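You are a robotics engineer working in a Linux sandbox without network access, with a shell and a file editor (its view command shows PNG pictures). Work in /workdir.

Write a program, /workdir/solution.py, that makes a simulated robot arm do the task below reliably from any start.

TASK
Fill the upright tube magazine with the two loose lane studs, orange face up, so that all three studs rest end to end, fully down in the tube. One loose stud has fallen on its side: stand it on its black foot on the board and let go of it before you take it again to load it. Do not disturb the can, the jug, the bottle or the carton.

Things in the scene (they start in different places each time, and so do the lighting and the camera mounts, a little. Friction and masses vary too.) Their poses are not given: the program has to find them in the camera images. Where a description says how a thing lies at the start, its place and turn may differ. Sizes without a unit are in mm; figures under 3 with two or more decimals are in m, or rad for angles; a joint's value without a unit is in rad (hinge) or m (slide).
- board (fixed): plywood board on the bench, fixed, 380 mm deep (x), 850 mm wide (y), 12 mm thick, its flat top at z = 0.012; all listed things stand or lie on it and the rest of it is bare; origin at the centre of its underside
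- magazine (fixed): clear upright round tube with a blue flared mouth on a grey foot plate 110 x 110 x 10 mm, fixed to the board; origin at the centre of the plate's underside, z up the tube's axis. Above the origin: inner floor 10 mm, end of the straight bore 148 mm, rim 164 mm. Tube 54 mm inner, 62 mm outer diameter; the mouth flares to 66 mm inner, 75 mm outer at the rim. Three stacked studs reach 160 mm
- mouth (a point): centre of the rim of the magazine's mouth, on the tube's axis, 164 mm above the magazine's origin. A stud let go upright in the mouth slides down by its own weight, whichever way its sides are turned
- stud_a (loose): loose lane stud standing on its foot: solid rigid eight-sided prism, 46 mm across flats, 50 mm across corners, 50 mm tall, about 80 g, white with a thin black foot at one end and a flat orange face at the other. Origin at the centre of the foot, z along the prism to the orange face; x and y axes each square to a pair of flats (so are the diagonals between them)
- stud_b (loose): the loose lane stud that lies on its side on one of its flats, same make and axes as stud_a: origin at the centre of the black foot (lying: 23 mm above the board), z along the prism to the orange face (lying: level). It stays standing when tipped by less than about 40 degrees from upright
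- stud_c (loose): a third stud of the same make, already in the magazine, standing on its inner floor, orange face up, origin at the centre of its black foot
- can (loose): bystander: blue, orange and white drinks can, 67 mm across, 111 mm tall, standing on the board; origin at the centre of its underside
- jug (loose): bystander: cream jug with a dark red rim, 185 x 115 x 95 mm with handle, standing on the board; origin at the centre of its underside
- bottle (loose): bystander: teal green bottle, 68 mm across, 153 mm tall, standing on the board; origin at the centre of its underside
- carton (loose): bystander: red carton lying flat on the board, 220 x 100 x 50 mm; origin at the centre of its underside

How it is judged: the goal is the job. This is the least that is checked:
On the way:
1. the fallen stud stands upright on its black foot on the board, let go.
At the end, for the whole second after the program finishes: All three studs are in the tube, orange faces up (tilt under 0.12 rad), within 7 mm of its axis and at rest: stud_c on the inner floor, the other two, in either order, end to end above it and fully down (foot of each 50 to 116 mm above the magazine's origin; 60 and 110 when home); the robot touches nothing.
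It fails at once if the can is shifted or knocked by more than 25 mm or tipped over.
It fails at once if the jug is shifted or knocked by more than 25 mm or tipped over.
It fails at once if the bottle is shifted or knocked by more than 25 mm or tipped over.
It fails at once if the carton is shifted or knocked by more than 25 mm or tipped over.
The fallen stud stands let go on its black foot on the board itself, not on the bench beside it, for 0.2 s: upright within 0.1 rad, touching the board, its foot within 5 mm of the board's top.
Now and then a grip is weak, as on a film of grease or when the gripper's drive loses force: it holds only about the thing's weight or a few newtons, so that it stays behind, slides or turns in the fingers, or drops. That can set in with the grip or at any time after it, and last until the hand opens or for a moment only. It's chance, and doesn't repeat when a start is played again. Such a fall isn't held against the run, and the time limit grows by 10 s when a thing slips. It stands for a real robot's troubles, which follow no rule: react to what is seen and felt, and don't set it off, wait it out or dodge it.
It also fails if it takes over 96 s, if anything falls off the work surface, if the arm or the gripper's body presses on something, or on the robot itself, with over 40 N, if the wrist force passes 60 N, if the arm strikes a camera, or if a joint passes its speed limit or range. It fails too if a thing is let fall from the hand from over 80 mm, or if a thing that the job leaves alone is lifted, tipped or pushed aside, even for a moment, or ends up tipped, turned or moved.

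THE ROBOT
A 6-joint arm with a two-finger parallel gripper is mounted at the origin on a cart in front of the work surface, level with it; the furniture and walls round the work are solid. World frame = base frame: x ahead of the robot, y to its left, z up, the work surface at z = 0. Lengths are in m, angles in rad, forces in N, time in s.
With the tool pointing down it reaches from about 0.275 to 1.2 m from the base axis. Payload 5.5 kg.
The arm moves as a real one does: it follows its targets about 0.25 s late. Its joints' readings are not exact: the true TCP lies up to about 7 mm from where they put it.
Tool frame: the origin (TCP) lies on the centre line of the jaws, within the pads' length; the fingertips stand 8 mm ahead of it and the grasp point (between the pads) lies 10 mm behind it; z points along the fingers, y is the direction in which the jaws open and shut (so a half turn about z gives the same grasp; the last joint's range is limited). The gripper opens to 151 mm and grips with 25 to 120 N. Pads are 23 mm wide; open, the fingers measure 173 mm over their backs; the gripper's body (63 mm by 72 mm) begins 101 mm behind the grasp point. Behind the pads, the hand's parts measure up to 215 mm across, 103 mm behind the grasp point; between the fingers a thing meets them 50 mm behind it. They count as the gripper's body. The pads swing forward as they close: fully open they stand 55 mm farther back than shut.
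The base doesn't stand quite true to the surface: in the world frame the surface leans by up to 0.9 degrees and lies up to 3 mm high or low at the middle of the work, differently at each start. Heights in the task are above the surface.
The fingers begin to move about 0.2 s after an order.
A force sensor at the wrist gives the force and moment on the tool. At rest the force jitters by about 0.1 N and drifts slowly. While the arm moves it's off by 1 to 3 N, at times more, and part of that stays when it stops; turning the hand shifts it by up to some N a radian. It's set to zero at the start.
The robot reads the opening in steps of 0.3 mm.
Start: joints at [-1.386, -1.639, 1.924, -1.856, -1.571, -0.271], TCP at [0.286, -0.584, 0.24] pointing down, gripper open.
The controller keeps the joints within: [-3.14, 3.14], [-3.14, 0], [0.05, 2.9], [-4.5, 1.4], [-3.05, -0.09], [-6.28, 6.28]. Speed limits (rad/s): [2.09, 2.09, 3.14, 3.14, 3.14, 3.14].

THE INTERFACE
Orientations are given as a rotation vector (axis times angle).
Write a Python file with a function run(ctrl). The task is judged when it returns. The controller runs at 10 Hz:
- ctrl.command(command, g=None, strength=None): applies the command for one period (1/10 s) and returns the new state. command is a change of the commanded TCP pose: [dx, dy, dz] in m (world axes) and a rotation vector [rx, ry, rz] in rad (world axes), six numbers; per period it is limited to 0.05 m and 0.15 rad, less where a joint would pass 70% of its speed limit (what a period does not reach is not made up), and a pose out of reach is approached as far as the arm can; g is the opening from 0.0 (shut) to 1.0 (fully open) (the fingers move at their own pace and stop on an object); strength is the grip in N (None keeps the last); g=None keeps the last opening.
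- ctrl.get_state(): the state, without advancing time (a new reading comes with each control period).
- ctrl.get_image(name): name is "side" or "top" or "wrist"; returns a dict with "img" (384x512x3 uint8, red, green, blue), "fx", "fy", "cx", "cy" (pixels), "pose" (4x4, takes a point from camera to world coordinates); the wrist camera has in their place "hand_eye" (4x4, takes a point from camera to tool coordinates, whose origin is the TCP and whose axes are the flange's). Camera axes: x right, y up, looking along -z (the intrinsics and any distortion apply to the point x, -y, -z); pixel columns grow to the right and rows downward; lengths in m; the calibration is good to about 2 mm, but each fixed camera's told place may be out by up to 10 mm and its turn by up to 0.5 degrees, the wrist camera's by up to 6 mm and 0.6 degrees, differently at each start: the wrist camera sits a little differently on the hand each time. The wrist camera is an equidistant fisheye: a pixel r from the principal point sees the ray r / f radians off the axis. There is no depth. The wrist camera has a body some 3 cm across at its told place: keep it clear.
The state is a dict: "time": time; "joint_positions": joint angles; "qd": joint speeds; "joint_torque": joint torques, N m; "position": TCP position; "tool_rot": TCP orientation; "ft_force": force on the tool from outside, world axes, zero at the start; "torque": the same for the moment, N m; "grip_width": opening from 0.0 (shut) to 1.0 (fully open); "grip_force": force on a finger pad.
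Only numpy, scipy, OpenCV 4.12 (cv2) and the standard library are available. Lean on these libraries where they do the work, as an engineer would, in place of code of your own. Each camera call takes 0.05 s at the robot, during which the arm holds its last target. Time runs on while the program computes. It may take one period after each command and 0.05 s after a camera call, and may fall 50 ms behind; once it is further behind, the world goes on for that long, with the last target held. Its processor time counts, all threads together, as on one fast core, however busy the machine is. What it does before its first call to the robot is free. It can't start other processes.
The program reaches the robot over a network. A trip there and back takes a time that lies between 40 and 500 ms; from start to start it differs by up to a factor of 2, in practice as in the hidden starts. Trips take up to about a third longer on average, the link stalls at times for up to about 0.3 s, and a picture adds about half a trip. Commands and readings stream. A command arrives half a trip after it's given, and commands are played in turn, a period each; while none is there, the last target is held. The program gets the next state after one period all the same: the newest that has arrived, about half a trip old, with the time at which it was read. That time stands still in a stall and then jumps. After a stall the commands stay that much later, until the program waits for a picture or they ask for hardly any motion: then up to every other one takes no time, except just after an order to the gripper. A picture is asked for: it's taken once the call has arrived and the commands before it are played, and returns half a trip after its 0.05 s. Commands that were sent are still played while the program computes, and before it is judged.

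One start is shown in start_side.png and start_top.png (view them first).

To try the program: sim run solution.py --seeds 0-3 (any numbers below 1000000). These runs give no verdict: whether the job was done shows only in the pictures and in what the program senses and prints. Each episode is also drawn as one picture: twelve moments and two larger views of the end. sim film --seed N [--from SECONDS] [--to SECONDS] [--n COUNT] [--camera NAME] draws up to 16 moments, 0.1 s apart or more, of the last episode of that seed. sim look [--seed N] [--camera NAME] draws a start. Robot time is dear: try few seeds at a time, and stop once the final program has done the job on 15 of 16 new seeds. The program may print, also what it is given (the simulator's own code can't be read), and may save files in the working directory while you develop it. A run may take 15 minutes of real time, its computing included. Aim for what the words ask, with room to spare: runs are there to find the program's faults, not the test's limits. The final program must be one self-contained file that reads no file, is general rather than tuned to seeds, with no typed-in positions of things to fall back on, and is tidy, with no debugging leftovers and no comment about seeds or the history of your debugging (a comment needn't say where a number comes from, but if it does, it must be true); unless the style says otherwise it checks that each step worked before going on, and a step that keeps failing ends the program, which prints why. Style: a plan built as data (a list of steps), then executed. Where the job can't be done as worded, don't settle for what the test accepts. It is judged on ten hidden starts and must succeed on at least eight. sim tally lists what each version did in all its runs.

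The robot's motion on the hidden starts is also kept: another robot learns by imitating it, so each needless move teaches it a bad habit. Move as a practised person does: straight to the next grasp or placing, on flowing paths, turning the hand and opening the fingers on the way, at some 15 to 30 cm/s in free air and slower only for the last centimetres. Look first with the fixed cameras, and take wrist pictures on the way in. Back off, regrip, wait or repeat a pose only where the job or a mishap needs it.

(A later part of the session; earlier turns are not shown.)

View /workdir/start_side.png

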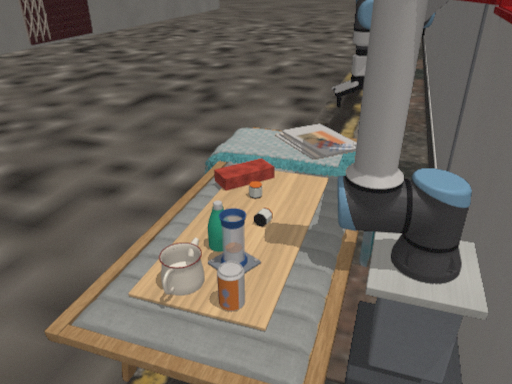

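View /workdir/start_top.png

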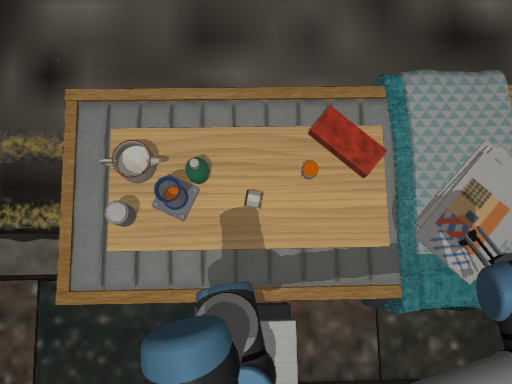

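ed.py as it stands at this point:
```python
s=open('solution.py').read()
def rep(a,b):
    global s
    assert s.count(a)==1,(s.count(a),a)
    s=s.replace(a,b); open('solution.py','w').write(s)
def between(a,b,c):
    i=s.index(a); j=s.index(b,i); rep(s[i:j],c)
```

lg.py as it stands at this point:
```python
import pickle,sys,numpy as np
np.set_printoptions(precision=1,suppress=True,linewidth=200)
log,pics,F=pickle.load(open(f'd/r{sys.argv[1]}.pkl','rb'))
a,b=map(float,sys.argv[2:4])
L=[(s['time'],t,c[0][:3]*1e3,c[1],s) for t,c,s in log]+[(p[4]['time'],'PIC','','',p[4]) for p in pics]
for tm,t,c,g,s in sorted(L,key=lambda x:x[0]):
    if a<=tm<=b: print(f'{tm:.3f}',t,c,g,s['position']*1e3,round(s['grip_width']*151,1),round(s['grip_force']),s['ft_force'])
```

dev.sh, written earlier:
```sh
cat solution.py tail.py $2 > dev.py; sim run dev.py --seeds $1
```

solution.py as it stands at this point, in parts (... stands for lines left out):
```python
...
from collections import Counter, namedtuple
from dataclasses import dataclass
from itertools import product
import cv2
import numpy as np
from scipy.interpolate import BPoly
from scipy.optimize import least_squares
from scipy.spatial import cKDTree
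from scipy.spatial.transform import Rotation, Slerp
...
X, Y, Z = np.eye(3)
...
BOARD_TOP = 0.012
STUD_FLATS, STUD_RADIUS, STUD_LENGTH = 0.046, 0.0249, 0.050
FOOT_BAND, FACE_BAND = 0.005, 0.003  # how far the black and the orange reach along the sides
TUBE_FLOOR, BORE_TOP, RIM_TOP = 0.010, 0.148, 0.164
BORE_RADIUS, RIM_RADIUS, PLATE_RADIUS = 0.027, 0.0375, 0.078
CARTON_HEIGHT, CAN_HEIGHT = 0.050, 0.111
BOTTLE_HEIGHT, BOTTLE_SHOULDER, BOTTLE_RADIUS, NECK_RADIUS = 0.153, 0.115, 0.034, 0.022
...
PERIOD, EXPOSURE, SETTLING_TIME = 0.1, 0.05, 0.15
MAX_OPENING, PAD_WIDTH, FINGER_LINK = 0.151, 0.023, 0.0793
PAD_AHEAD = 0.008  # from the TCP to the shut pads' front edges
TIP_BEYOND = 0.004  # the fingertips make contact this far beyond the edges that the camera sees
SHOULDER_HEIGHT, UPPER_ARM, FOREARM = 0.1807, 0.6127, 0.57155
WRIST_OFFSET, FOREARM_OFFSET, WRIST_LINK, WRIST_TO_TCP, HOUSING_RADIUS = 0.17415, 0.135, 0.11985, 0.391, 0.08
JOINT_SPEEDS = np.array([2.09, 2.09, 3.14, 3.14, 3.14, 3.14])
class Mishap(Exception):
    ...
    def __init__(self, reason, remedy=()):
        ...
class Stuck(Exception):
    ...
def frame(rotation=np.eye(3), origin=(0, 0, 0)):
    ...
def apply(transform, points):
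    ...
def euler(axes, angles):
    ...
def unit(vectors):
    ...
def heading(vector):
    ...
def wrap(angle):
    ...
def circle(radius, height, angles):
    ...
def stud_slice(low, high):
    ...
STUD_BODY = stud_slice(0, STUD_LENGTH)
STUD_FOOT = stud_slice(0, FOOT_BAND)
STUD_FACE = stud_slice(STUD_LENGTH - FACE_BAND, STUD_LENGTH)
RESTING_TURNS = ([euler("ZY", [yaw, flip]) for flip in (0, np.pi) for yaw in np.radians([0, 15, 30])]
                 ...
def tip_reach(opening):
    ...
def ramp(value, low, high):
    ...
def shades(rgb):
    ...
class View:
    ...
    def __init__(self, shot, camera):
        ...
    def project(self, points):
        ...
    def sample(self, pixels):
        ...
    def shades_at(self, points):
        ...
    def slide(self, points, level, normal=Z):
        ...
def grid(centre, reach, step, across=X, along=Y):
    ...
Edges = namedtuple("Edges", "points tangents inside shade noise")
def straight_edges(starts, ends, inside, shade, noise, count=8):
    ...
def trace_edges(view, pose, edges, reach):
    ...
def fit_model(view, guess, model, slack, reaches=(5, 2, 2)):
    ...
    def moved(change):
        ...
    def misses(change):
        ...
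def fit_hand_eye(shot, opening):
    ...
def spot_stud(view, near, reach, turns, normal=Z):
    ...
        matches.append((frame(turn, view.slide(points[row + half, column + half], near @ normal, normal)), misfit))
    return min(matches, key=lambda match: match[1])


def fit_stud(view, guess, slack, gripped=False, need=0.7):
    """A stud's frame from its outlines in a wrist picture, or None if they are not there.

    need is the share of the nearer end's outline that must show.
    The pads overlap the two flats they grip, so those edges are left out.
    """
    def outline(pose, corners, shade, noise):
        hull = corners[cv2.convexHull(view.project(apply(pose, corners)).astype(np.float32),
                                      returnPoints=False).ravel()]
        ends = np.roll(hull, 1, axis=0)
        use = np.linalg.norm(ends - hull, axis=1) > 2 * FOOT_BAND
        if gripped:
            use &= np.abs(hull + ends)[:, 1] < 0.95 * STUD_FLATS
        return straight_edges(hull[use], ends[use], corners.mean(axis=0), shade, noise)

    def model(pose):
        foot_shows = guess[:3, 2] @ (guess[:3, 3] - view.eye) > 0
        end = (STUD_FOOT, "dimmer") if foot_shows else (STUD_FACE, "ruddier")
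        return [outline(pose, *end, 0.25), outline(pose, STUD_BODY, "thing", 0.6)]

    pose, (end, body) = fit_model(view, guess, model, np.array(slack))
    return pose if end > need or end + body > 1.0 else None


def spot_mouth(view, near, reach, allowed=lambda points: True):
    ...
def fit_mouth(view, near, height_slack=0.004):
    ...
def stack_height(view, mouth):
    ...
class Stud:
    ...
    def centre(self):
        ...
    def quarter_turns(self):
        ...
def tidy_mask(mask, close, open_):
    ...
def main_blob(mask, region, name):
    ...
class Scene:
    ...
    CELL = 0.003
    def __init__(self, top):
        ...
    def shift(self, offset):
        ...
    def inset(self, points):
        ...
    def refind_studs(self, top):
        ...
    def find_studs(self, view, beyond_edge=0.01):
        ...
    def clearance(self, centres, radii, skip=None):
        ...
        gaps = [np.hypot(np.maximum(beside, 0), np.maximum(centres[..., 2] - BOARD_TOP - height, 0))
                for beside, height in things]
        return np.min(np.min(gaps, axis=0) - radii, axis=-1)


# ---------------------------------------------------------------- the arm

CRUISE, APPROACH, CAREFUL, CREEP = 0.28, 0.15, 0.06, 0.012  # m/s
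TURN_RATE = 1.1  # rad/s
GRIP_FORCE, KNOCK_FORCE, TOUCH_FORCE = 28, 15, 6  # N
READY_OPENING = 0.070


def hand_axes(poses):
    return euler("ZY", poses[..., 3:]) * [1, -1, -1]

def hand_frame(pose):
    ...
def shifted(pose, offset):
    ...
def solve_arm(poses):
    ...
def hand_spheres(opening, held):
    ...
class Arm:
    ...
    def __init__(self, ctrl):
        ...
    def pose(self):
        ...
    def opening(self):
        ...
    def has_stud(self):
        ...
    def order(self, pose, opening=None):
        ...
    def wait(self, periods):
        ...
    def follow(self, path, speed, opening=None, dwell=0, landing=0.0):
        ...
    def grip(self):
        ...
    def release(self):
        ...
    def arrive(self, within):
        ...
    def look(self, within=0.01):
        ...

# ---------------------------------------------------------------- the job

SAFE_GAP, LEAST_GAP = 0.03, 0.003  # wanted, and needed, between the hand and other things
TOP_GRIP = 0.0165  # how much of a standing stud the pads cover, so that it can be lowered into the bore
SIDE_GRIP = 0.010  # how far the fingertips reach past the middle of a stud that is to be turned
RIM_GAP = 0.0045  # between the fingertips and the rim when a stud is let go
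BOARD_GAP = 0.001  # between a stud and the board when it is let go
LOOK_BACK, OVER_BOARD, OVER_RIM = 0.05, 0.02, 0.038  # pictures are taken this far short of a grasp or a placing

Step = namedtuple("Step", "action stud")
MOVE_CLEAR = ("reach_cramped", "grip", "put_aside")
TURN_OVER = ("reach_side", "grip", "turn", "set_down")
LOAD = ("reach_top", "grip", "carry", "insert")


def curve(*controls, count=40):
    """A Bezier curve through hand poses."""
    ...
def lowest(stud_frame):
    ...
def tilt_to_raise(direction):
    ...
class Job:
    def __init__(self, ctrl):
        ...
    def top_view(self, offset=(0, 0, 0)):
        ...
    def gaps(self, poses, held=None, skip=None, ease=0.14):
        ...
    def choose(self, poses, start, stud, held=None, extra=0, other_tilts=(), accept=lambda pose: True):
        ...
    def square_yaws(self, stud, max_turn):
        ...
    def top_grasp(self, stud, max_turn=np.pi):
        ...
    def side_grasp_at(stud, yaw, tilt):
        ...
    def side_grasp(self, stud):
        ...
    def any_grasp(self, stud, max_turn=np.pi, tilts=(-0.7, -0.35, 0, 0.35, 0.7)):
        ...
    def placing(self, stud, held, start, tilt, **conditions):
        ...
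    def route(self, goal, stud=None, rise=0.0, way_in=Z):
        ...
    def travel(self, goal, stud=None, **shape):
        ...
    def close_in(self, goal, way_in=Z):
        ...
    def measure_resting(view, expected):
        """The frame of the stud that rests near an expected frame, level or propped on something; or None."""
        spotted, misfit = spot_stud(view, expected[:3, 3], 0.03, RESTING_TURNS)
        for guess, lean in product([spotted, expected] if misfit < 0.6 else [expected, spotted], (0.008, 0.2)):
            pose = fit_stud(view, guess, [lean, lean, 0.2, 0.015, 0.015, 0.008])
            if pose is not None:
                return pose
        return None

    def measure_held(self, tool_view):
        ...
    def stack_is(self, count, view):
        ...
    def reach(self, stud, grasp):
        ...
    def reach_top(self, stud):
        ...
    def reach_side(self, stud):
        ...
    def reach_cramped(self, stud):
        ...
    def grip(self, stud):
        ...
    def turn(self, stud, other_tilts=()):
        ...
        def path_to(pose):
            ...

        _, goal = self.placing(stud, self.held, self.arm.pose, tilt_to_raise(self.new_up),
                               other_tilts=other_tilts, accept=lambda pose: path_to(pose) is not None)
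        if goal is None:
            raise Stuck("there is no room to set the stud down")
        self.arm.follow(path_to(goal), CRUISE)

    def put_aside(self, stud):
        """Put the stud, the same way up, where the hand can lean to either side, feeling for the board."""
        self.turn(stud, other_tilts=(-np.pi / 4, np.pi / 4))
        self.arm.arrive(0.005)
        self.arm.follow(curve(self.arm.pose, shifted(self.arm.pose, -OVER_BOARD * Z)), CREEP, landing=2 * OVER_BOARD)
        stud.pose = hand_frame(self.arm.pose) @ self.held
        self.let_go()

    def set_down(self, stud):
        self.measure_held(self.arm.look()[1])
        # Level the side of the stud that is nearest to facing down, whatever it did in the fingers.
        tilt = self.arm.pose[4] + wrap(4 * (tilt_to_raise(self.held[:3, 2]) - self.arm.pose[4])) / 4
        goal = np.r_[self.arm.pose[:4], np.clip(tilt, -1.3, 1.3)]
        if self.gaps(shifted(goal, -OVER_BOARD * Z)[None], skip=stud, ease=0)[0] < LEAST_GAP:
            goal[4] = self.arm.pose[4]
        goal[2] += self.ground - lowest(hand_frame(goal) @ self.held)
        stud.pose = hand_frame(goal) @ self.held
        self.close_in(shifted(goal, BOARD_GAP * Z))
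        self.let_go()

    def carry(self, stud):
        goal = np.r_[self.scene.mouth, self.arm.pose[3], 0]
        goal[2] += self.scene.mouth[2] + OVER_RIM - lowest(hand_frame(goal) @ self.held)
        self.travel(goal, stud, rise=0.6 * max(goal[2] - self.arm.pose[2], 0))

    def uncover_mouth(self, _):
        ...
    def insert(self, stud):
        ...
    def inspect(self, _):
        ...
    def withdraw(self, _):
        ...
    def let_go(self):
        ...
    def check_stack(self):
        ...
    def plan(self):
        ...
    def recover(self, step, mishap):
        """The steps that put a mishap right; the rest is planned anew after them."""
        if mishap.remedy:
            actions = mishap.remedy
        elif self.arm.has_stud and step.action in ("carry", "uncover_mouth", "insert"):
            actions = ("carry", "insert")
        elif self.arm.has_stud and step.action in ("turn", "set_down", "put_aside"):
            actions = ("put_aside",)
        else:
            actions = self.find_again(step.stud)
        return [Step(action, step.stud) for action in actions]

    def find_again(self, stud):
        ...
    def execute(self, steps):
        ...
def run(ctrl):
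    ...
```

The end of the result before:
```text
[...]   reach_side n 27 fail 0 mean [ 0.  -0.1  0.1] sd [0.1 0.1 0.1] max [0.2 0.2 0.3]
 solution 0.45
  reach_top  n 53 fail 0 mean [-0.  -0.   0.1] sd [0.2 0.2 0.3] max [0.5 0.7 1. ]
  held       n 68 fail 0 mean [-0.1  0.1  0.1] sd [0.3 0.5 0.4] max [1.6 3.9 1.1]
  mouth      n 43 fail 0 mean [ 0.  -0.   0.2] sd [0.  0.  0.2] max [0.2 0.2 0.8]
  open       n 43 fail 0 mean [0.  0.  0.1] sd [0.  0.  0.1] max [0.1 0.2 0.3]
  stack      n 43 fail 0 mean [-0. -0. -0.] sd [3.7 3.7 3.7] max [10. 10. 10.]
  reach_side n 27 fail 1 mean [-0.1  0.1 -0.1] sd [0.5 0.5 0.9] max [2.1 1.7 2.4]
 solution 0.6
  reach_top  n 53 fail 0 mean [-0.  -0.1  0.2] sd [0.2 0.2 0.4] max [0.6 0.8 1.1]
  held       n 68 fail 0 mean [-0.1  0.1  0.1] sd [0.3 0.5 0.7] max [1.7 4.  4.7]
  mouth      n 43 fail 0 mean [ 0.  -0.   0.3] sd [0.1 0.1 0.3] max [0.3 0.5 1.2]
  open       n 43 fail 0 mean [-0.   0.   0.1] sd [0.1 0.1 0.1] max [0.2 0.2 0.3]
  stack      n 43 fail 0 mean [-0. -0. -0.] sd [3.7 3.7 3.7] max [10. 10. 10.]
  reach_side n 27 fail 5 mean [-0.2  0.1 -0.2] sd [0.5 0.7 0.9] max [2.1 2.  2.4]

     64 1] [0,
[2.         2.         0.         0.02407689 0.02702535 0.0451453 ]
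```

```bash
cd /workdir; python3 - <<'E'
from ed import *
between('        spotted, misfit =','            pose = fit_stud(view, guess, [lean','''        def guesses():
            for turns in (RESTING_TURNS, [expected[:3, :3]]):
                yield spot_stud(view, expected[:3, 3], 0.03, turns)[0]
            yield expected

        for guess, lean in ((guess, lean) for lean in (0.008, 0.2) for guess in guesses()):
''')
between('        foot_shows =','    return pose if end','''        ends = [(STUD_FACE, "ruddier"), (STUD_FOOT, "dimmer")][::1 if facing > -0.4 else -1]
        shown = ends if abs(facing) < 0.4 else ends[:1]
        return [outline(pose, *end, 0.25) for end in shown] + [outline(pose, STUD_BODY, "thing", 0.6)]

    facing = guess[:3, 2] @ unit(view.eye - guess[:3, 3])
    pose, (end, *_, body) = fit_model(view, guess, model, np.array(slack))
''')
E
sed -i "s/('old',.45)/('solution',.25)/" t10.py; python3 t10.py | grep -v -E "mouth|open|stack"; bash dev.sh 2000 | cut -c1-200
```

```text
solution 0.25
  reach_top  n 53 fail 0 mean [-0.   0.   0.1] sd [0.1 0.1 0.2] max [0.2 0.5 0.5]
  held       n 68 fail 1 mean [-0.1  0.  -0. ] sd [0.2 0.1 0.3] max [0.7 0.3 0.9]
  reach_side n 27 fail 0 mean [ 0.  -0.   0.1] sd [0.1 0.1 0.3] max [0.4 0.3 1.3]
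 solution 0
  reach_top  n 53 fail 0 mean [ 0.  -0.   0.1] sd [0.  0.  0.1] max [0.1 0.1 0.3]
  held       n 68 fail 0 mean [ 0.1 -0.  -0.3] sd [0.6 0.  1.8] max [ 4.9  0.1 15. ]
  reach_side n 27 fail 0 mean [ 0.  -0.1  0.1] sd [0.1 0.1 0.1] max [0.2 0.2 0.3]
 solution 0.45
  reach_top  n 53 fail 0 mean [-0.  -0.   0.1] sd [0.2 0.2 0.3] max [0.5 0.7 1. ]
  held       n 68 fail 1 mean [-0.1  0.   0.1] sd [0.2 0.1 0.3] max [0.7 0.3 0.9]
  reach_side n 27 fail 1 mean [-0.   0.1  0.1] sd [0.4 0.4 0.7] max [1.9 1.4 2.5]
 solution 0.6
  reach_top  n 53 fail 0 mean [-0.  -0.1  0.2] sd [0.2 0.3 0.4] max [0.7 0.8 1.1]
  held       n 68 fail 1 mean [-0.1  0.   0.1] sd [0.3 0.1 0.7] max [1.3 0.3 4.7]
  reach_side n 27 fail 4 mean [-0.1  0.2 -0. ] sd [0.5 0.7 1. ] max [2.1 2.  2.4]

seed 2000: ran (33.58 s, 0.36 s of it while the program computed)
  peaks (forces smoothed over 0.04 s; joint_speed as a share of its limit): {'wrist_N': 11.07, 'joint_speed': 0.52}
  printed:
      3.5 reach_top [484.8 -44.5 102.1 -75.    0. ] F[ 2.1 -0.7  3.1] stud [480.6 -52.4  40.4] ground 15.3 [[0.98, 0.64]]
      5.1 grip      [480.6 -52.4  57.5 -65.3   0. ] F[-2.2  1.5 10.9] w 45.0 f 30 []
      6.7 carry     [635.6  70.1 261.6 -65.3   0. ] F[-1.7  0.9 10.4] fmin 29 []
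       stack 107
      9.1 insert    [637.   73.2 189.9 -65.3   0. ] F[ 1.9 -0.8  0.5] held [ 0.5  0.2 17.3] tilt 1.1 mouth [636.7  73.5 177.6] [[1.0, 0.54], [1.0, 0.52], [0.56], [0.69]]
      9.1 reach_side[637.   73.2 189.9 -65.3   0. ] F[ 0.7 -0.6  0.4] stud [ 564.6 -163.4   40.4] ground 15.3 []
    9.1 s, reach_side: there is no room for the hand round the stud
     11.5 reach_cramped[ 548.3 -168.7   89.4   18.   -20.1] F[ 0.5 -1.4  2.7] stud [ 566.4 -165.4   42.1] ground 19.0 [[0.47, 0.97, 0.5], [0.47, 0.97, 0.5], [0.52, 0.58, 0.61]]
     13.0 grip      [ 566.4 -165.4   44.1   12.5  -20.1] F[-10.1   4.4  28.6] w 49.2 f 30 []
     14.4 turn      [ 486.4 -165.4   64.1   72.6  -20.1] F[-0.8  0.3  7.7] fmin 29 []
     17.0 put_aside [ 486.4 -165.4   44.1   72.6  -20.1] F[-0.8  0.3  7.7]  []
     19.7 reach_side[ 512.9 -173.7   81.9  -17.5   35. ] F[ 2.4  0.4 -1. ] stud [ 484.6 -164.2   41.5] ground 17.9 [[0.98, 0.66]]
     21.2 grip      [ 483.9 -164.    40.4  -17.2   35. ] F[1.2 0.5 9.1] w 45.0 f 29 []
     23.2 turn      [ 483.9 -204.    62.6   22.8  -55. ] F[1.3 0.6 9.6] fmin 29 []
     24.6 set_down  [ 483.9 -204.    46.6   22.8  -53.7] F[ 1.3 -1.3 -1.5] held [-1.4  0.3  2. ] tilt -53.8 [[0.98, 0.71], [0.98, 0.62]]
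     26.4 reach_top [ 484.9 -204.    63.2   22.2    0. ] F[1.7 1.  0.6] stud [ 478.9 -203.1   42.3] ground 16.9 [[1.0, 0.71]]
     27.4 grip      [ 478.9 -203.1   59.4   20.8    0. ] F[1.2 0.1 5.4] w 45.0 f 30 []
     29.3 carry     [636.7  73.5 258.1  20.8   0. ] F[ 1.4 -0.9  3.3] fmin 18 []
       stack 158
     31.6 insert    [637.2  72.4 191.   20.8   0. ] F[ 1.1 -1.5 -1.5] held [-1.   0.5 18.5] tilt -1.5 mouth [636.5  71.4 178.1] [[1.0, 0.67], [1.0, 0.6], [0.62], [0.86]]
    Done: three studs are seen fully down in the magazine.
    d/r19368.pkl
seed 2000 drawn, picture: /workdir/pics/film_63_2000.png
1 run
```

```bash
cd /workdir; cat > low.py <<'E'
_sg=Job.side_grasp_at
_ch=Job.choose
def ch(self,poses,*a,**k):
    if len(poses)==1 and poses[0,4]>.1: return np.inf,None
    return _ch(self,poses,*a,**k)
Job.choose=ch
E
bash dev.sh 149-150 low.py | grep -E "seed|reach_side|set_down|turn|Done|Stop|s, |peaks|d/r"; cat > t11.py <<'E'
import pickle,glob,types,solution
from solution import *
np.set_printoptions(precision=1,suppress=True,linewidth=200)
T=[];fm=solution.fit_model;Q=[]
def sp(v,g,m,*a):
    r=fm(v,g,m,*a);Q.append((np.round(r[1],2).tolist(),r[0],m(r[0])));return r
solution.fit_model=sp
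for f in sorted(glob.glob('d/r*.pkl')):
    log,pics,F=pickle.load(open(f,'rb'))
    for i,p in enumerate(pics):
        fs=[x for x in F if x[0]==i]
        if p[0]=='set_down' and fs and tilt_to_raise(fs[-1][3][:3,2])>0:
            tv=View(p[2],fit_hand_eye(pics[1][2],.1509));j=Job.__new__(Job);j.arm=types.SimpleNamespace(has_stud=True);rng=np.random.default_rng(1)
            for k in range(6):
                Q.clear();j.held=fs[-1][3].copy();j.held[:3,3]+=rng.normal(0,.0015,3)
                try: j.measure_held(tv);print(f,j.held[:3,3]*1e3,[q[0] for q in Q])
                except Mishap: print(f,'fail',[q[0] for q in Q])
            I=cv2.resize(p[2]['img'][150:280,220:350,::-1],None,fx=5,fy=5,interpolation=0)
            for e,c in zip(Q[0][2],[(0,255,0),(255,0,255),(255,0,0)]):
                fo,px,_=trace_edges(tv,Q[0][1],e,2)
                for q in px[fo]: cv2.circle(I,tuple(((q-[220,150])*5+2.5).astype(int).tolist()),1,c)
            T.append(I)
cv2.imwrite('a.png',np.hstack(T))
E
python3 t11.py
```

View /workdir/a.png

```text
seed 149: stopped at 16.72 s: the force at the wrist passed 60 N (16.72 s, 0.29 s of it while the program computed)
  peaks (forces smoothed over 0.04 s; joint_speed as a share of its limit): {'wrist_N': 61.28, 'joint_speed': 0.54}
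     12.0 reach_side[ 471.4 -317.9   69.3   36.   -45. ] F[1.4 3.  1.2] stud [ 500.5 -298.8   27.2] ground 4.0 [[1.0, 0.44, 0.97]]
     15.5 turn      [ 461.2 -298.2   48.2   40.5   45. ] F[-3.4  0.8  8.4] fmin 28 []
     16.6 set_down  [ 461.2 -298.2   28.8   40.5   44.2] F[-6.  10.7 41. ] held [ 1.1  0.5 -2.8] tilt 44.2 [[1.0, 0.5, 0.5], [1.0, 0.5, 0.5]]
    d/r17802.pkl
seed 150: ran (26.69 s, 0.47 s of it while the program computed)
  peaks (forces smoothed over 0.04 s; joint_speed as a share of its limit): {'wrist_N': 12.47, 'joint_speed': 0.47}
     13.0 reach_side[ 565.3 -130.1   75.1 -240.   -45. ] F[-1.8 -1.1  1.6] stud [547.4 -99.   37.6] ground 14.1 [[1.0, 0.95]]
     16.5 turn      [ 546.9  -98.1   58.5 -237.4   45. ] F[-0.8 -1.6  7.5] fmin 29 []
     18.0 set_down  [ 546.9  -98.1   38.9 -237.4   44. ] F[-1.3  0.5 -1.4] held [-0.7  0.3 -1.2] tilt 44.0 [[0.94, 0.5, 0.5], [0.94, 0.5, 0.5]]
    Done: three studs are seen fully down in the magazine.
    d/r19867.pkl
seed 149 drawn, picture: /workdir/pics/film_65_149.png
seed 150 drawn, picture: /workdir/pics/film_65_150.png
d/r17802.pkl [ 1.1  0.5 -2.9] [[1.0, 0.5, 0.5], [1.0, 0.5, 0.5]]
d/r17802.pkl [ 1.1  0.5 -2.9] [[1.0, 0.5, 0.5], [1.0, 0.5, 0.5]]
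d/r17802.pkl [ 1.1  0.5 -2.9] [[1.0, 0.5, 0.5], [1.0, 0.5, 0.5]]
d/r17802.pkl [ 1.1  0.4 -2.9] [[1.0, 0.5, 0.5], [1.0, 0.5, 0.5]]
d/r17802.pkl [ 1.1  0.5 -2.9] [[1.0, 0.5, 0.5], [1.0, 0.5, 0.5]]
d/r17802.pkl [ 1.1  0.5 -2.9] [[1.0, 0.5, 0.5], [1.0, 0.5, 0.5]]
d/r19867.pkl [-0.7  0.3 -1.3] [[0.94, 0.5, 0.5], [0.94, 0.5, 0.5]]
d/r19867.pkl [-0.7  0.3 -1.3] [[0.94, 0.5, 0.5], [0.94, 0.5, 0.5]]
d/r19867.pkl [-0.7  0.3 -1.3] [[0.94, 0.5, 0.5], [0.94, 0.5, 0.5]]
d/r19867.pkl [-0.7  0.3 -1.3] [[0.94, 0.5, 0.5], [0.94, 0.5, 0.5]]
d/r19867.pkl [-0.7  0.3 -1.3] [[0.94, 0.5, 0.5], [0.94, 0.5, 0.5]]
d/r19867.pkl [-0.7  0.3 -1.3] [[0.94, 0.5, 0.5], [0.94, 0.5, 0.5]]
d/r32922.pkl [-0.6  0.4 -0.8] [[0.94, 0.5, 0.71], [0.94, 0.5, 0.71]]
d/r32922.pkl [-0.6  0.4 -0.8] [[0.94, 0.5, 0.71], [0.94, 0.5, 0.71]]
d/r32922.pkl [-0.6  0.4 -0.9] [[0.94, 0.5, 0.71], [0.94, 0.5, 0.71]]
d/r32922.pkl [-0.6  0.4 -0.9] [[0.94, 0.5, 0.71], [0.94, 0.5, 0.71]]
d/r32922.pkl [-0.6  0.4 -0.9] [[0.94, 0.5, 0.71], [0.94, 0.5, 0.71]]
d/r32922.pkl [-0.6  0.4 -0.9] [[0.94, 0.5, 0.71], [0.94, 0.5, 0.71]]
d/r90574.pkl [ 1.5  0.4 -2.3] [[0.46, 0.9, 0.42], [0.33, 0.73, 0.48], [0.5, 0.52, 0.5]]
d/r90574.pkl [ 1.4  0.3 -2.3] [[0.5, 0.9, 0.42], [0.35, 0.73, 0.46], [0.5, 0.52, 0.5]]
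d/r90574.pkl [ 1.4  0.4 -2.3] [[0.44, 0.9, 0.42], [0.35, 0.71, 0.44], [0.5, 0.52, 0.52]]
d/r90574.pkl [ 1.5  0.4 -2.3] [[0.46, 0.9, 0.42], [0.4, 0.75, 0.48], [0.5, 0.52, 0.5]]
d/r90574.pkl [ 1.4  0.4 -2.3] [[0.48, 0.9, 0.42], [0.35, 0.73, 0.46], [0.5, 0.52, 0.5]]
d/r90574.pkl [ 1.5  0.4 -2.3] [[0.44, 0.9, 0.42], [0.4, 0.75, 0.48], [0.5, 0.52, 0.5]]
```

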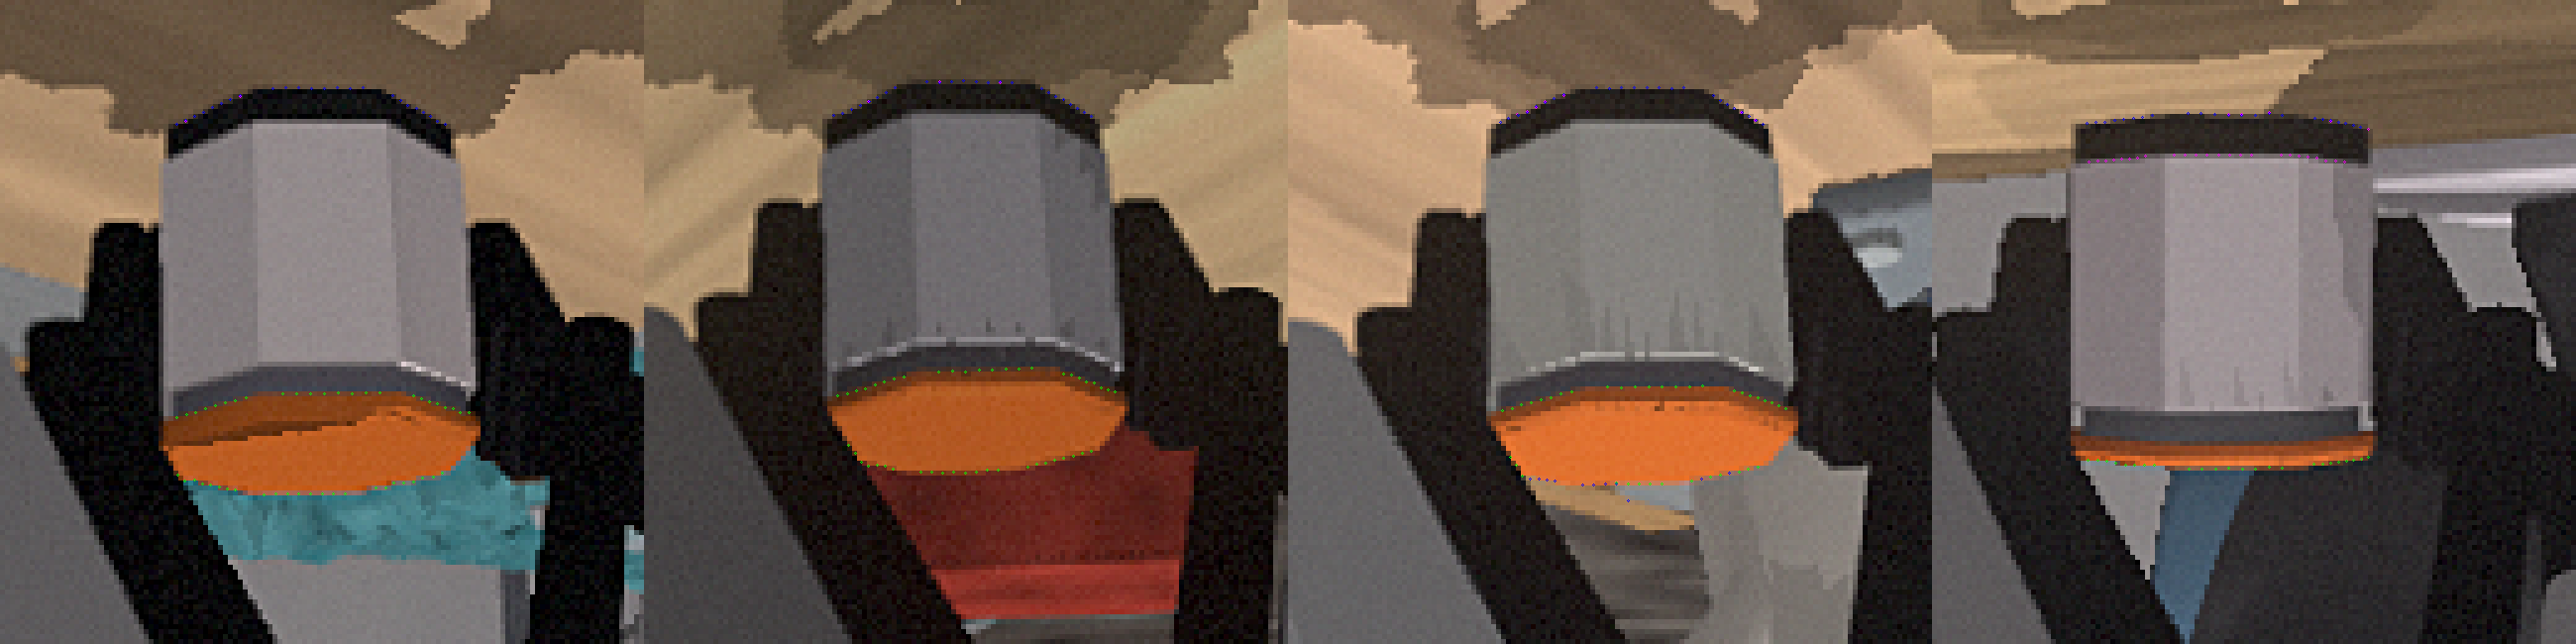

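```bash
cd /workdir; python3 lg.py 17802 11.6 12.2;python3 lg.py 17802 13.1 13.6; python3 lg.py 17802 15.4 17; python3 - <<'E'
import pickle,glob
from solution import *
np.set_printoptions(precision=1,suppress=True,linewidth=200)
for f in sorted(glob.glob('d/r*.pkl')):
    log,pics,F=pickle.load(open(f,'rb'));L=lambda i:[x[3] for x in F if x[0]==i]
    for i,p in enumerate(pics):
        if p[0]=='set_down' and L(i) and L(i-1):
            s=[l[2] for l in log if l[0]=='grip' and l[2]['time']<p[4]['time']][-1]
            g2=lowest(frame(Rotation.from_rotvec(s['tool_rot']).as_matrix(),s['position'])@L(i)[-1]);g=lowest(L(i-1)[-1])
            print(f,round(np.degrees(tilt_to_raise(L(i)[-1][:3,2]))),np.array([g,g2-g,lowest(L(i+1)[-1])-g if L(i+1) else np.nan,lowest(L(2)[-1]) if L(2) else np.nan])*1e3)
E
```

```text
11.675 reach_side [0. 0. 0.] None [ 469.7 -310.4   78.8] 70.1 0 [ 0.3 -0.9 -0.9]
11.775 reach_side [0. 0. 0.] None [ 470.4 -314.3   74. ] 70.1 0 [-0.7 -0.   0.8]
11.958 PIC   [ 471.1 -317.    70.5] 70.1 0 [-0.   0.5  0.2]
12.058 grip [ 1.2 -0.8 -2.7] None [ 471.3 -317.5   69.8] 70.1 0 [-0.3  0.1  0.7]
12.158 grip [ 4.3  1.  -7.5] None [ 471.4 -317.6   69.4] 70.1 0 [-0.6  0.3  0.6]
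13.158 grip [0. 0. 0.] None [ 500.  -299.2   27.8] 70.1 0 [ 0.3  0.4 -0.3]
13.250 grip [0. 0. 0.] None [ 500.6 -298.7   27. ] 70.1 0 [0.1 0.7 0.3]
13.358 grip [0. 0. 0.] None [ 500.9 -298.4   26.6] 54.5 0 [-0.1  0.6  0.1]
13.458 grip [0. 0. 0.] None [ 501.2 -298.4   26.5] 45.3 28 [-2.5  0.4  6.5]
13.558 grip [0. 0. 0.] None [ 501.3 -298.4   26.5] 45.3 28 [-3.1  0.7  8. ]
15.458 turn [-0.3 -0.  -1.4] None [ 461.8 -297.2   50.6] 45.3 29 [-0.2  0.3 -0.2]
15.558 set_down [0. 0. 0.] None [ 460.9 -297.4   49.7] 45.3 29 [-0.2  1.  -1.5]
15.658 set_down [0. 0. 0.] None [ 460.8 -297.6   48.9] 45.3 29 [ 0.4  0.7 -1.6]
15.758 set_down [0. 0. 0.] None [ 460.9 -297.8   48.4] 45.3 29 [-0.6  0.7 -0.8]
15.942 PIC   [ 461.1 -298.    48.2] 45.3 29 [-0.4  0.  -1. ]
16.042 set_down [-0.   0.  -3.4] None [ 461.1 -298.1   48.1] 45.3 29 [-0.2  0.2 -0.8]
16.142 set_down [ 0.  -0.  -6.9] None [ 461.2 -298.1   48. ] 45.3 29 [-0.2 -0.  -0.6]
16.242 set_down [ 0.   0.  -5.5] None [ 461.3 -298.2   46.6] 45.3 29 [-0.1  0.6 -0.8]
16.342 set_down [ 0.   0.  -2.9] None [ 461.3 -298.2   43.3] 45.3 29 [-0.7  1.1 -0.4]
16.442 set_down [ 0.   0.  -0.8] None [ 461.3 -298.2   38.9] 45.3 29 [-0.5  0.9 -0.2]
16.542 set_down [0. 0. 0.] None [ 461.2 -298.1   34.8] 45.3 29 [-0.9  0.8 -1.2]
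16.642 set_down [0. 0. 0.] 0.4635761589403974 [ 461.4 -298.8   33. ] 45.3 32 [-6.  10.7 41. ]
d/r15857.pkl -43 [10.1 -0.9 -2.5  5.2]
d/r17802.pkl 44 [4.  1.9 nan 9.7]
d/r18397.pkl -44 [13.7  0.6 -0.8 13.3]
d/r19368.pkl -54 [17.9 -1.7 -0.9 15.3]
d/r19867.pkl 44 [14.1 -0.4 -0.1 15.2]
d/r20017.pkl -44 [14.6  0.   0.3 13.7]
d/r25607.pkl -66 [10.5 -1.4  0.  11.7]
d/r31765.pkl -75 [13.1 -1.8 -2.  14.8]
d/r32922.pkl 45 [13.2 -0.6  0.1 12.4]
d/r32922.pkl -43 [12.   0.1  0.4 12.4]
d/r34508.pkl -44 [13.2  0.5 -0.4 13.3]
d/r39302.pkl -44 [16.9  0.8  0.5 16.9]
d/r43832.pkl -76 [  8.5 -13.9   1.5  11.5]
d/r48496.pkl -44 [14.5 -0.3 -1.2 14.2]
d/r48547.pkl -44 [14.2 -0.  -0.7 13.7]
d/r48547.pkl -65 [14.2 -0.3 -1.8 13.7]
d/r50059.pkl -44 [18.  -1.3 -2.6 15.9]
d/r50059.pkl -44 [19.9 -0.9 -1.9 15.9]
d/r5345.pkl -75 [ 9.6 -1.1 -0.3 12.6]
d/r54000.pkl -44 [15.4  0.2 -1.  14. ]
d/r65149.pkl -43 [13.8  0.1 -0.5 10.8]
d/r75623.pkl -45 [11.2  1.  -0.9  9.8]
d/r76471.pkl -44 [10.5 -0.2 -1.6  8.7]
d/r76471.pkl -44 [11.6  0.8 -0.4  8.7]
d/r86538.pkl -45 [17.2  0.2 -1.4 16.1]
d/r88507.pkl -44 [10.  -0.4 -1.  13.9]
d/r90574.pkl 66 [ 10.4 -14.   -0.2  10.7]
d/r90574.pkl -45 [ 8.4  1.5 -1.  10.7]
d/r92909.pkl -65 [16.4 -2.1 -0.4 16.1]
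```

```bash
cd /workdir; python3 - <<'E'
from ed import *
rep('''        self.close_in(shifted(goal, BOARD_GAP * Z))
''','''        # The arm's error changes with its posture, so the board may come some millimetres early.
        path = curve(self.arm.pose, np.r_[self.arm.pose[:3], goal[3:]], goal)
        speeds = np.interp(path[1:, 2] - goal[2], [0.009, 0.015], [CREEP, CAREFUL])
        self.arm.follow(path, speeds, dwell=2, landing=OVER_BOARD)
''')
between('BOARD_GAP = ','LOOK_BACK, OVER','')
rep('0.06, 0.012  #','0.06, 0.014  #')
rep('pose, (end, *_, body) =','pose, (*ends, body) =')
rep('if end > need or end + body > 1.0','if max(ends) > need or max(ends) + body > 1.2')
between('        ends = [(STUD_FACE','\n    facing =','''        shown = [(STUD_FACE, "ruddier")] * int(facing > -0.4) + [(STUD_FOOT, "dimmer")] * int(facing < 0.4)
        return [outline(pose, *end, 0.25) for end in shown] + [outline(pose, STUD_BODY, "thing", 0.6)]
''')
rep("the nearer end's outline","an end's outline")
E
python3 t10.py | grep -v -E "mouth|open|stack" | cut -c1-130; bash dev.sh 149 | grep -E "seed|reach_|set_down|turn|Done|Stop|s, |peaks|d/r"; python3 lg.py 17802 15.8 18.3
```

```text
solution [0.6 0.1 0.2]
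solution [0.6 0.1 0.2]
solution 0.25
  reach_top  n 56 fail 0 mean [-0.  0.  0.] sd [0.1 0.1 0.1] max [0.2 0.5 0.5]
  held       n 71 fail 0 mean [-0.1  0.   0. ] sd [0.2 0.1 0.3] max [0.6 0.4 0.8]
  reach_side n 28 fail 0 mean [ 0.1 -0.1  0.2] sd [0.2 0.2 0.6] max [0.5 1.  2.1]
 solution 0
  reach_top  n 56 fail 0 mean [ 0.  -0.   0.1] sd [0.  0.  0.1] max [0.1 0.1 0.3]
  held       n 71 fail 0 mean [ 0.1 -0.  -0.3] sd [0.6 0.  1.8] max [ 4.9  0.2 15. ]
  reach_side n 28 fail 0 mean [ 0.  -0.1  0.1] sd [0.1 0.1 0.1] max [0.2 0.2 0.3]
 solution 0.45
  reach_top  n 56 fail 0 mean [-0. -0.  0.] sd [0.1 0.2 0.3] max [0.3 0.7 1. ]
  held       n 71 fail 0 mean [-0.1  0.1  0.1] sd [0.2 0.3 0.3] max [1.  2.7 1. ]
  reach_side n 28 fail 1 mean [ 0.   0.1 -0. ] sd [0.3 0.4 0.7] max [0.8 1.  2.4]
 solution 0.6
  reach_top  n 56 fail 6 mean [ 0.  -0.1  0.2] sd [0.2 0.3 0.4] max [0.6 1.  1.2]
  held       n 71 fail 0 mean [-0.1  0.1  0. ] sd [0.2 0.4 0.3] max [1.1 3.2 1.2]
  reach_side n 28 fail 1 mean [-0.2  0.2 -0.3] sd [0.6 1.  2.2] max [ 2.4  4.7 10.4]

seed 149: stopped at 17.11 s: the force at the wrist passed 60 N (17.11 s, 0.29 s of it while the program computed)
  peaks (forces smoothed over 0.04 s; joint_speed as a share of its limit): {'wrist_N': 62.04, 'joint_speed': 0.54}
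      3.6 reach_top [530.2 -46.4 102.1 -45.    0. ] F[ 0.6  1.8 -1.9] stud [539.2 -46.3  35. ] ground 9.7 [[1.0, 0.89]]
     12.0 reach_side[ 471.5 -317.9   69.4   36.   -45. ] F[1.4 3.  1.2] stud [ 500.5 -298.8   27.2] ground 4.0 [[1.0, 0.44, 0.99]]
     15.5 turn      [ 461.2 -298.2   48.2   40.5   45. ] F[-3.4  0.8  8.4] fmin 28 []
     17.0 set_down  [ 461.2 -298.2   34.2   40.5   44.2] F[-6.6 19.  50.2] held [ 1.   0.4 -2.7] tilt 44.2 [[1.0, 0.5, 0.5], [1.0, 0.5, 0.5]]
    d/r17802.pkl
seed 149 drawn, picture: /workdir/pics/film_66_149.png
15.942 PIC   [ 461.1 -298.    48.2] 45.3 29 [-0.4  0.  -1. ]
16.042 set_down [ 0.  0. -2.] None [ 461.1 -298.1   48.2] 45.3 29 [-0.2  0.2 -0.8]
16.142 set_down [ 0.   0.  -5.4] None [ 461.2 -298.1   48.1] 45.3 29 [-0.2  0.  -0.6]
16.242 set_down [ 0.   0.  -2.9] None [ 461.2 -298.2   47.2] 45.3 29 [-0.1  0.5 -0.8]
16.342 set_down [-0.   0.  -1.5] None [ 461.3 -298.2   44.9] 45.3 29 [-0.6  1.  -0.6]
16.442 set_down [ 0.   0.  -1.4] None [ 461.2 -298.1   42. ] 45.3 29 [-0.5  0.8 -0.4]
16.542 set_down [-0.   0.  -1.4] None [ 461.2 -298.1   39.5] 45.3 29 [-0.8  0.8 -1. ]
16.642 set_down [ 0.   0.  -1.4] None [ 461.2 -298.1   37.5] 45.3 29 [-0.   0.1 -0.8]
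16.742 set_down [ 0.   0.  -1.4] None [ 461.2 -298.2   35.8] 45.3 29 [-0.2  0.5 -0.9]
16.842 set_down [ 0.   0.  -1.4] None [ 461.2 -298.2   34.2] 45.3 29 [-0.1  0.4 -1.4]
16.942 set_down [ 0.   0.  -1.4] None [ 461.4 -298.4   33.2] 45.3 30 [-1.5  4.7 18.1]
17.042 set_down [0. 0. 6.] None [ 461.7 -299.    32.9] 45.3 33 [-6.6 19.  50.2]
```

```bash
cd /workdir; python3 - <<'E'
from ed import *
rep('+ body > 1.2','+ body > 1.0')
rep('0.06, 0.014  #','0.06, 0.006  #')
rep('28, 15, 6  #','28, 15, 4  #')
rep('"grip", "put_aside")','"grip", "carry_aside", "set_down")')
between('    def put_aside','    def carry(','''    def carry_aside(self, stud):
        """Take the stud, the same way up, to where the hand can lean to either side."""
        self.turn(stud, other_tilts=(-np.pi / 4, np.pi / 4))

    def feel_down(self, stud):
        """Set down by touch a stud whose place in the fingers cannot be measured."""
        self.arm.arrive(0.005)
        self.arm.follow(curve(self.arm.pose, shifted(self.arm.pose, (BOARD_GAP - OVER_BOARD) * Z)), CREEP,
                        landing=2 * OVER_BOARD)
        stud.pose = hand_frame(self.arm.pose) @ self.held
        self.let_go()

    def set_down(self, stud):
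        if abs(self.held[1, 2]) > 0.5:  # gripped by its ends, which the pads hide
            self.feel_down(stud)
            return
        self.measure_held(self.arm.look()[1])
        # This closer picture also tells whether the stud had lain higher than was thought.
        self.ground += np.clip(lowest(hand_frame(self.grasp) @ self.held) - self.ground, 0, 0.003)
        # Level the side of the stud that is nearest to facing down, whatever it did in the fingers.
        tilt = self.arm.pose[4] + wrap(4 * (tilt_to_raise(self.held[:3, 2]) - self.arm.pose[4])) / 4
        goal = np.r_[self.arm.pose[:4], np.clip(tilt, -1.3, 1.3)]
        if self.gaps(shifted(goal, -OVER_BOARD * Z)[None], skip=stud, ease=0)[0] < LEAST_GAP:
            goal[4] = self.arm.pose[4]
        goal[2] += self.ground - lowest(hand_frame(goal) @ self.held)
        stud.pose = hand_frame(goal) @ self.held
        # The arm's error changes with its posture, so the board may come some millimetres early.
        path = curve(self.arm.pose, np.r_[self.arm.pose[:3], goal[3:]], shifted(goal, BOARD_GAP * Z))
        speeds = np.interp(path[1:, 2] - goal[2], [0.0065, 0.014], [CREEP, CAREFUL])
        self.arm.follow(path, speeds, dwell=1, landing=OVER_BOARD)
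        self.let_go()

''')
rep('("turn", "set_down", "put_aside")','("turn", "carry_aside", "set_down", "feel_down")')
rep('("put_aside",)','("carry_aside", "feel_down")')
rep('LOOK_BACK, OVER','BOARD_GAP = 0.0015  # between a stud and the board when it is let go, unless it is felt to land first\nLOOK_BACK, OVER')
E
for s in 149 123; do bash dev.sh $s | grep -E "seed|reach_|set_down|turn|Done|Stop|s, |peaks|d/r"|cut -c1-150; done; python3 lg.py 17802 16.2 17.9
```

```text
seed 149: ran (27.38 s, 0.49 s of it while the program computed)
  peaks (forces smoothed over 0.04 s; joint_speed as a share of its limit): {'wrist_N': 17.39, 'joint_speed': 0.54}
      3.7 reach_top [530.2 -46.4 102.1 -45.    0. ] F[-1.  -1.9 -0.7] stud [539.2 -46.3  35.1] ground 9.9 [[1.0, 0.89]]
     12.1 reach_side[ 471.5 -318.    69.5   36.   -45. ] F[1.4 2.9 1.1] stud [ 500.4 -298.8   27.4] ground 4.0 [[1.0, 0.44, 0.99]]
     15.6 turn      [ 461.2 -298.2   48.3   40.5   45. ] F[-4.2  0.8  9.1] fmin 28 []
     17.9 set_down  [ 461.2 -298.2   34.6   40.5   44.2] F[-2.   4.4 17. ] held [ 1.   0.4 -2.5] tilt 44.2 [[1.0, 0.5, 0.5], [1.0, 0.5, 0.5]]
     19.5 reach_top [ 463.3 -296.9   50.6   40.5    0. ] F[ 0.9 -0.5 -1.8] stud [ 465.4 -295.4   33.4] ground 8.4 [[1.0, 0.97]]
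    Done: three studs are seen fully down in the magazine.
    d/r17802.pkl
seed 149 drawn, picture: /workdir/pics/film_67_149.png
seed 123: ran (34.85 s, 0.34 s of it while the program computed)
  peaks (forces smoothed over 0.04 s; joint_speed as a share of its limit): {'wrist_N': 10.99, 'joint_speed': 0.34}
      3.5 reach_top [ 509.2 -100.   102.1  -45.     0. ] F[ 1.  -2.7 -0.4] stud [ 504.3 -111.3   39.2] ground 14.1 [[1.0, 0.82]]
      9.4 reach_side[527.7 178.5 192.6 -54.    0. ] F[-0.3 -0.2 -0. ] stud [ 564.1 -289.1   39.2] ground 14.1 []
    9.4 s, reach_side: there is no room for the hand round the stud
     12.1 reach_cramped[ 554.2 -258.5   79.5  -72.   -40.1] F[ 0.4  2.9 -0.8] stud [ 564.3 -292.2   33.3] ground 9.8 [[0.42, 1.0, 0.75]]
     14.4 turn      [ 484.3 -252.2   55.3  -94.8  -40.1] F[-0.6  1.   3.8] fmin 29 []
     16.9 set_down  [ 484.3 -252.2   36.3  -94.8  -41.4] F[-0.7  1.   3.6] held [-1.5  0.5  1.3] tilt -131.4 [[0.5, 0.98, 0.96], [0.5, 0.98, 0.96]]
     19.2 reach_side[ 483.7 -253.    34.   -94.8   45. ] F[ 0.3 -1.6 -1.4] stud [ 482.6 -248.    38.3] ground 14.6 [[0.98, 0.84]]
     22.2 turn      [ 482.6 -247.    59.2  -94.   -45. ] F[-0. -3.  0.] fmin 4 []
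     24.9 set_down  [ 482.6 -247.    41.2  -94.   -55.2] F[ 0.7  0.4 -2.1] held [ 5.8  0.4 -1.1] tilt -42.9 [[0.02, 0.02], [1.0, 0.98]]
     26.8 reach_top [ 481.  -265.8   59.7  -93.8    0. ] F[ 0.1 -1.8  0.4] stud [ 480.5 -262.5   39.5] ground 14.3 [[1.0, 0.95]]
    Done: three studs are seen fully down in the magazine.
    d/r20017.pkl
seed 123 drawn, picture: /workdir/pics/film_68_123.png
16.200 set_down [ 0.  0. -2.] None [ 461.1 -298.1   48.3] 45.3 29 [-0.1  0.3 -1. ]
16.300 set_down [-0.   0.  -5.2] None [ 461.2 -298.1   48.2] 45.3 29 [-0.   0.6 -0.9]
16.400 set_down [ 0.   0.  -2.8] None [ 461.2 -298.2   47.3] 45.3 29 [-0.3  0.3 -0.7]
16.500 set_down [ 0.   0.  -1.4] None [ 461.2 -298.2   45.1] 45.3 29 [-0.7  0.9 -0.7]
16.600 set_down [ 0.   0.  -0.7] None [ 461.2 -298.2   42.3] 45.3 29 [-0.9  0.1 -1.1]
16.700 set_down [ 0.   0.  -0.6] None [ 461.1 -298.1   39.8] 45.3 29 [ 0.1  0.5 -0.8]
16.800 set_down [ 0.   0.  -0.6] None [ 461.1 -298.2   38.1] 45.3 29 [ 0.2  0.7 -0.7]
16.900 set_down [-0.   0.  -0.6] None [ 461.1 -298.2   36.9] 45.3 29 [-0.3  0.4 -1.7]
17.000 set_down [ 0.   0.  -0.6] None [ 461.1 -298.2   36. ] 45.3 29 [-0.3  0.5 -1.4]
17.100 set_down [ 0.   0.  -0.6] None [ 461.1 -298.2   35.3] 45.3 29 [-0.5  0.3 -0.9]
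17.200 set_down [ 0.   0.  -0.6] None [ 461.2 -298.2   34.7] 45.3 29 [-0.2  0.3 -0.8]
17.300 set_down [ 0.   0.  -0.6] None [ 461.1 -298.2   34. ] 45.3 29 [-0.   0.4 -0.9]
17.400 set_down [-0.   0.  -0.6] None [ 461.2 -298.2   33.6] 45.3 29 [-0.3  2.3  4.7]
17.500 set_down [0.  0.  2.9] None [ 461.3 -298.5   33.4] 45.3 30 [-1.2  3.6 13.2]
17.592 set_down [0. 0. 0.] 0.4635761589403974 [ 461.4 -298.7   33.3] 45.3 30 [-2.   4.4 17. ]
17.700 set_down [0. 0. 0.] None [ 461.4 -298.6   33.6] 45.3 29 [-0.7 -1.1  2.6]
17.800 set_down [0. 0. 0.] None [ 461.2 -298.2   33.8] 45.8 10 [-0.1  0.3 -1.1]
17.900 set_down [0. 0. 0.] None [ 461.2 -298.2   34.1] 60.9 0 [-0.2  0.2 -0.2]
```

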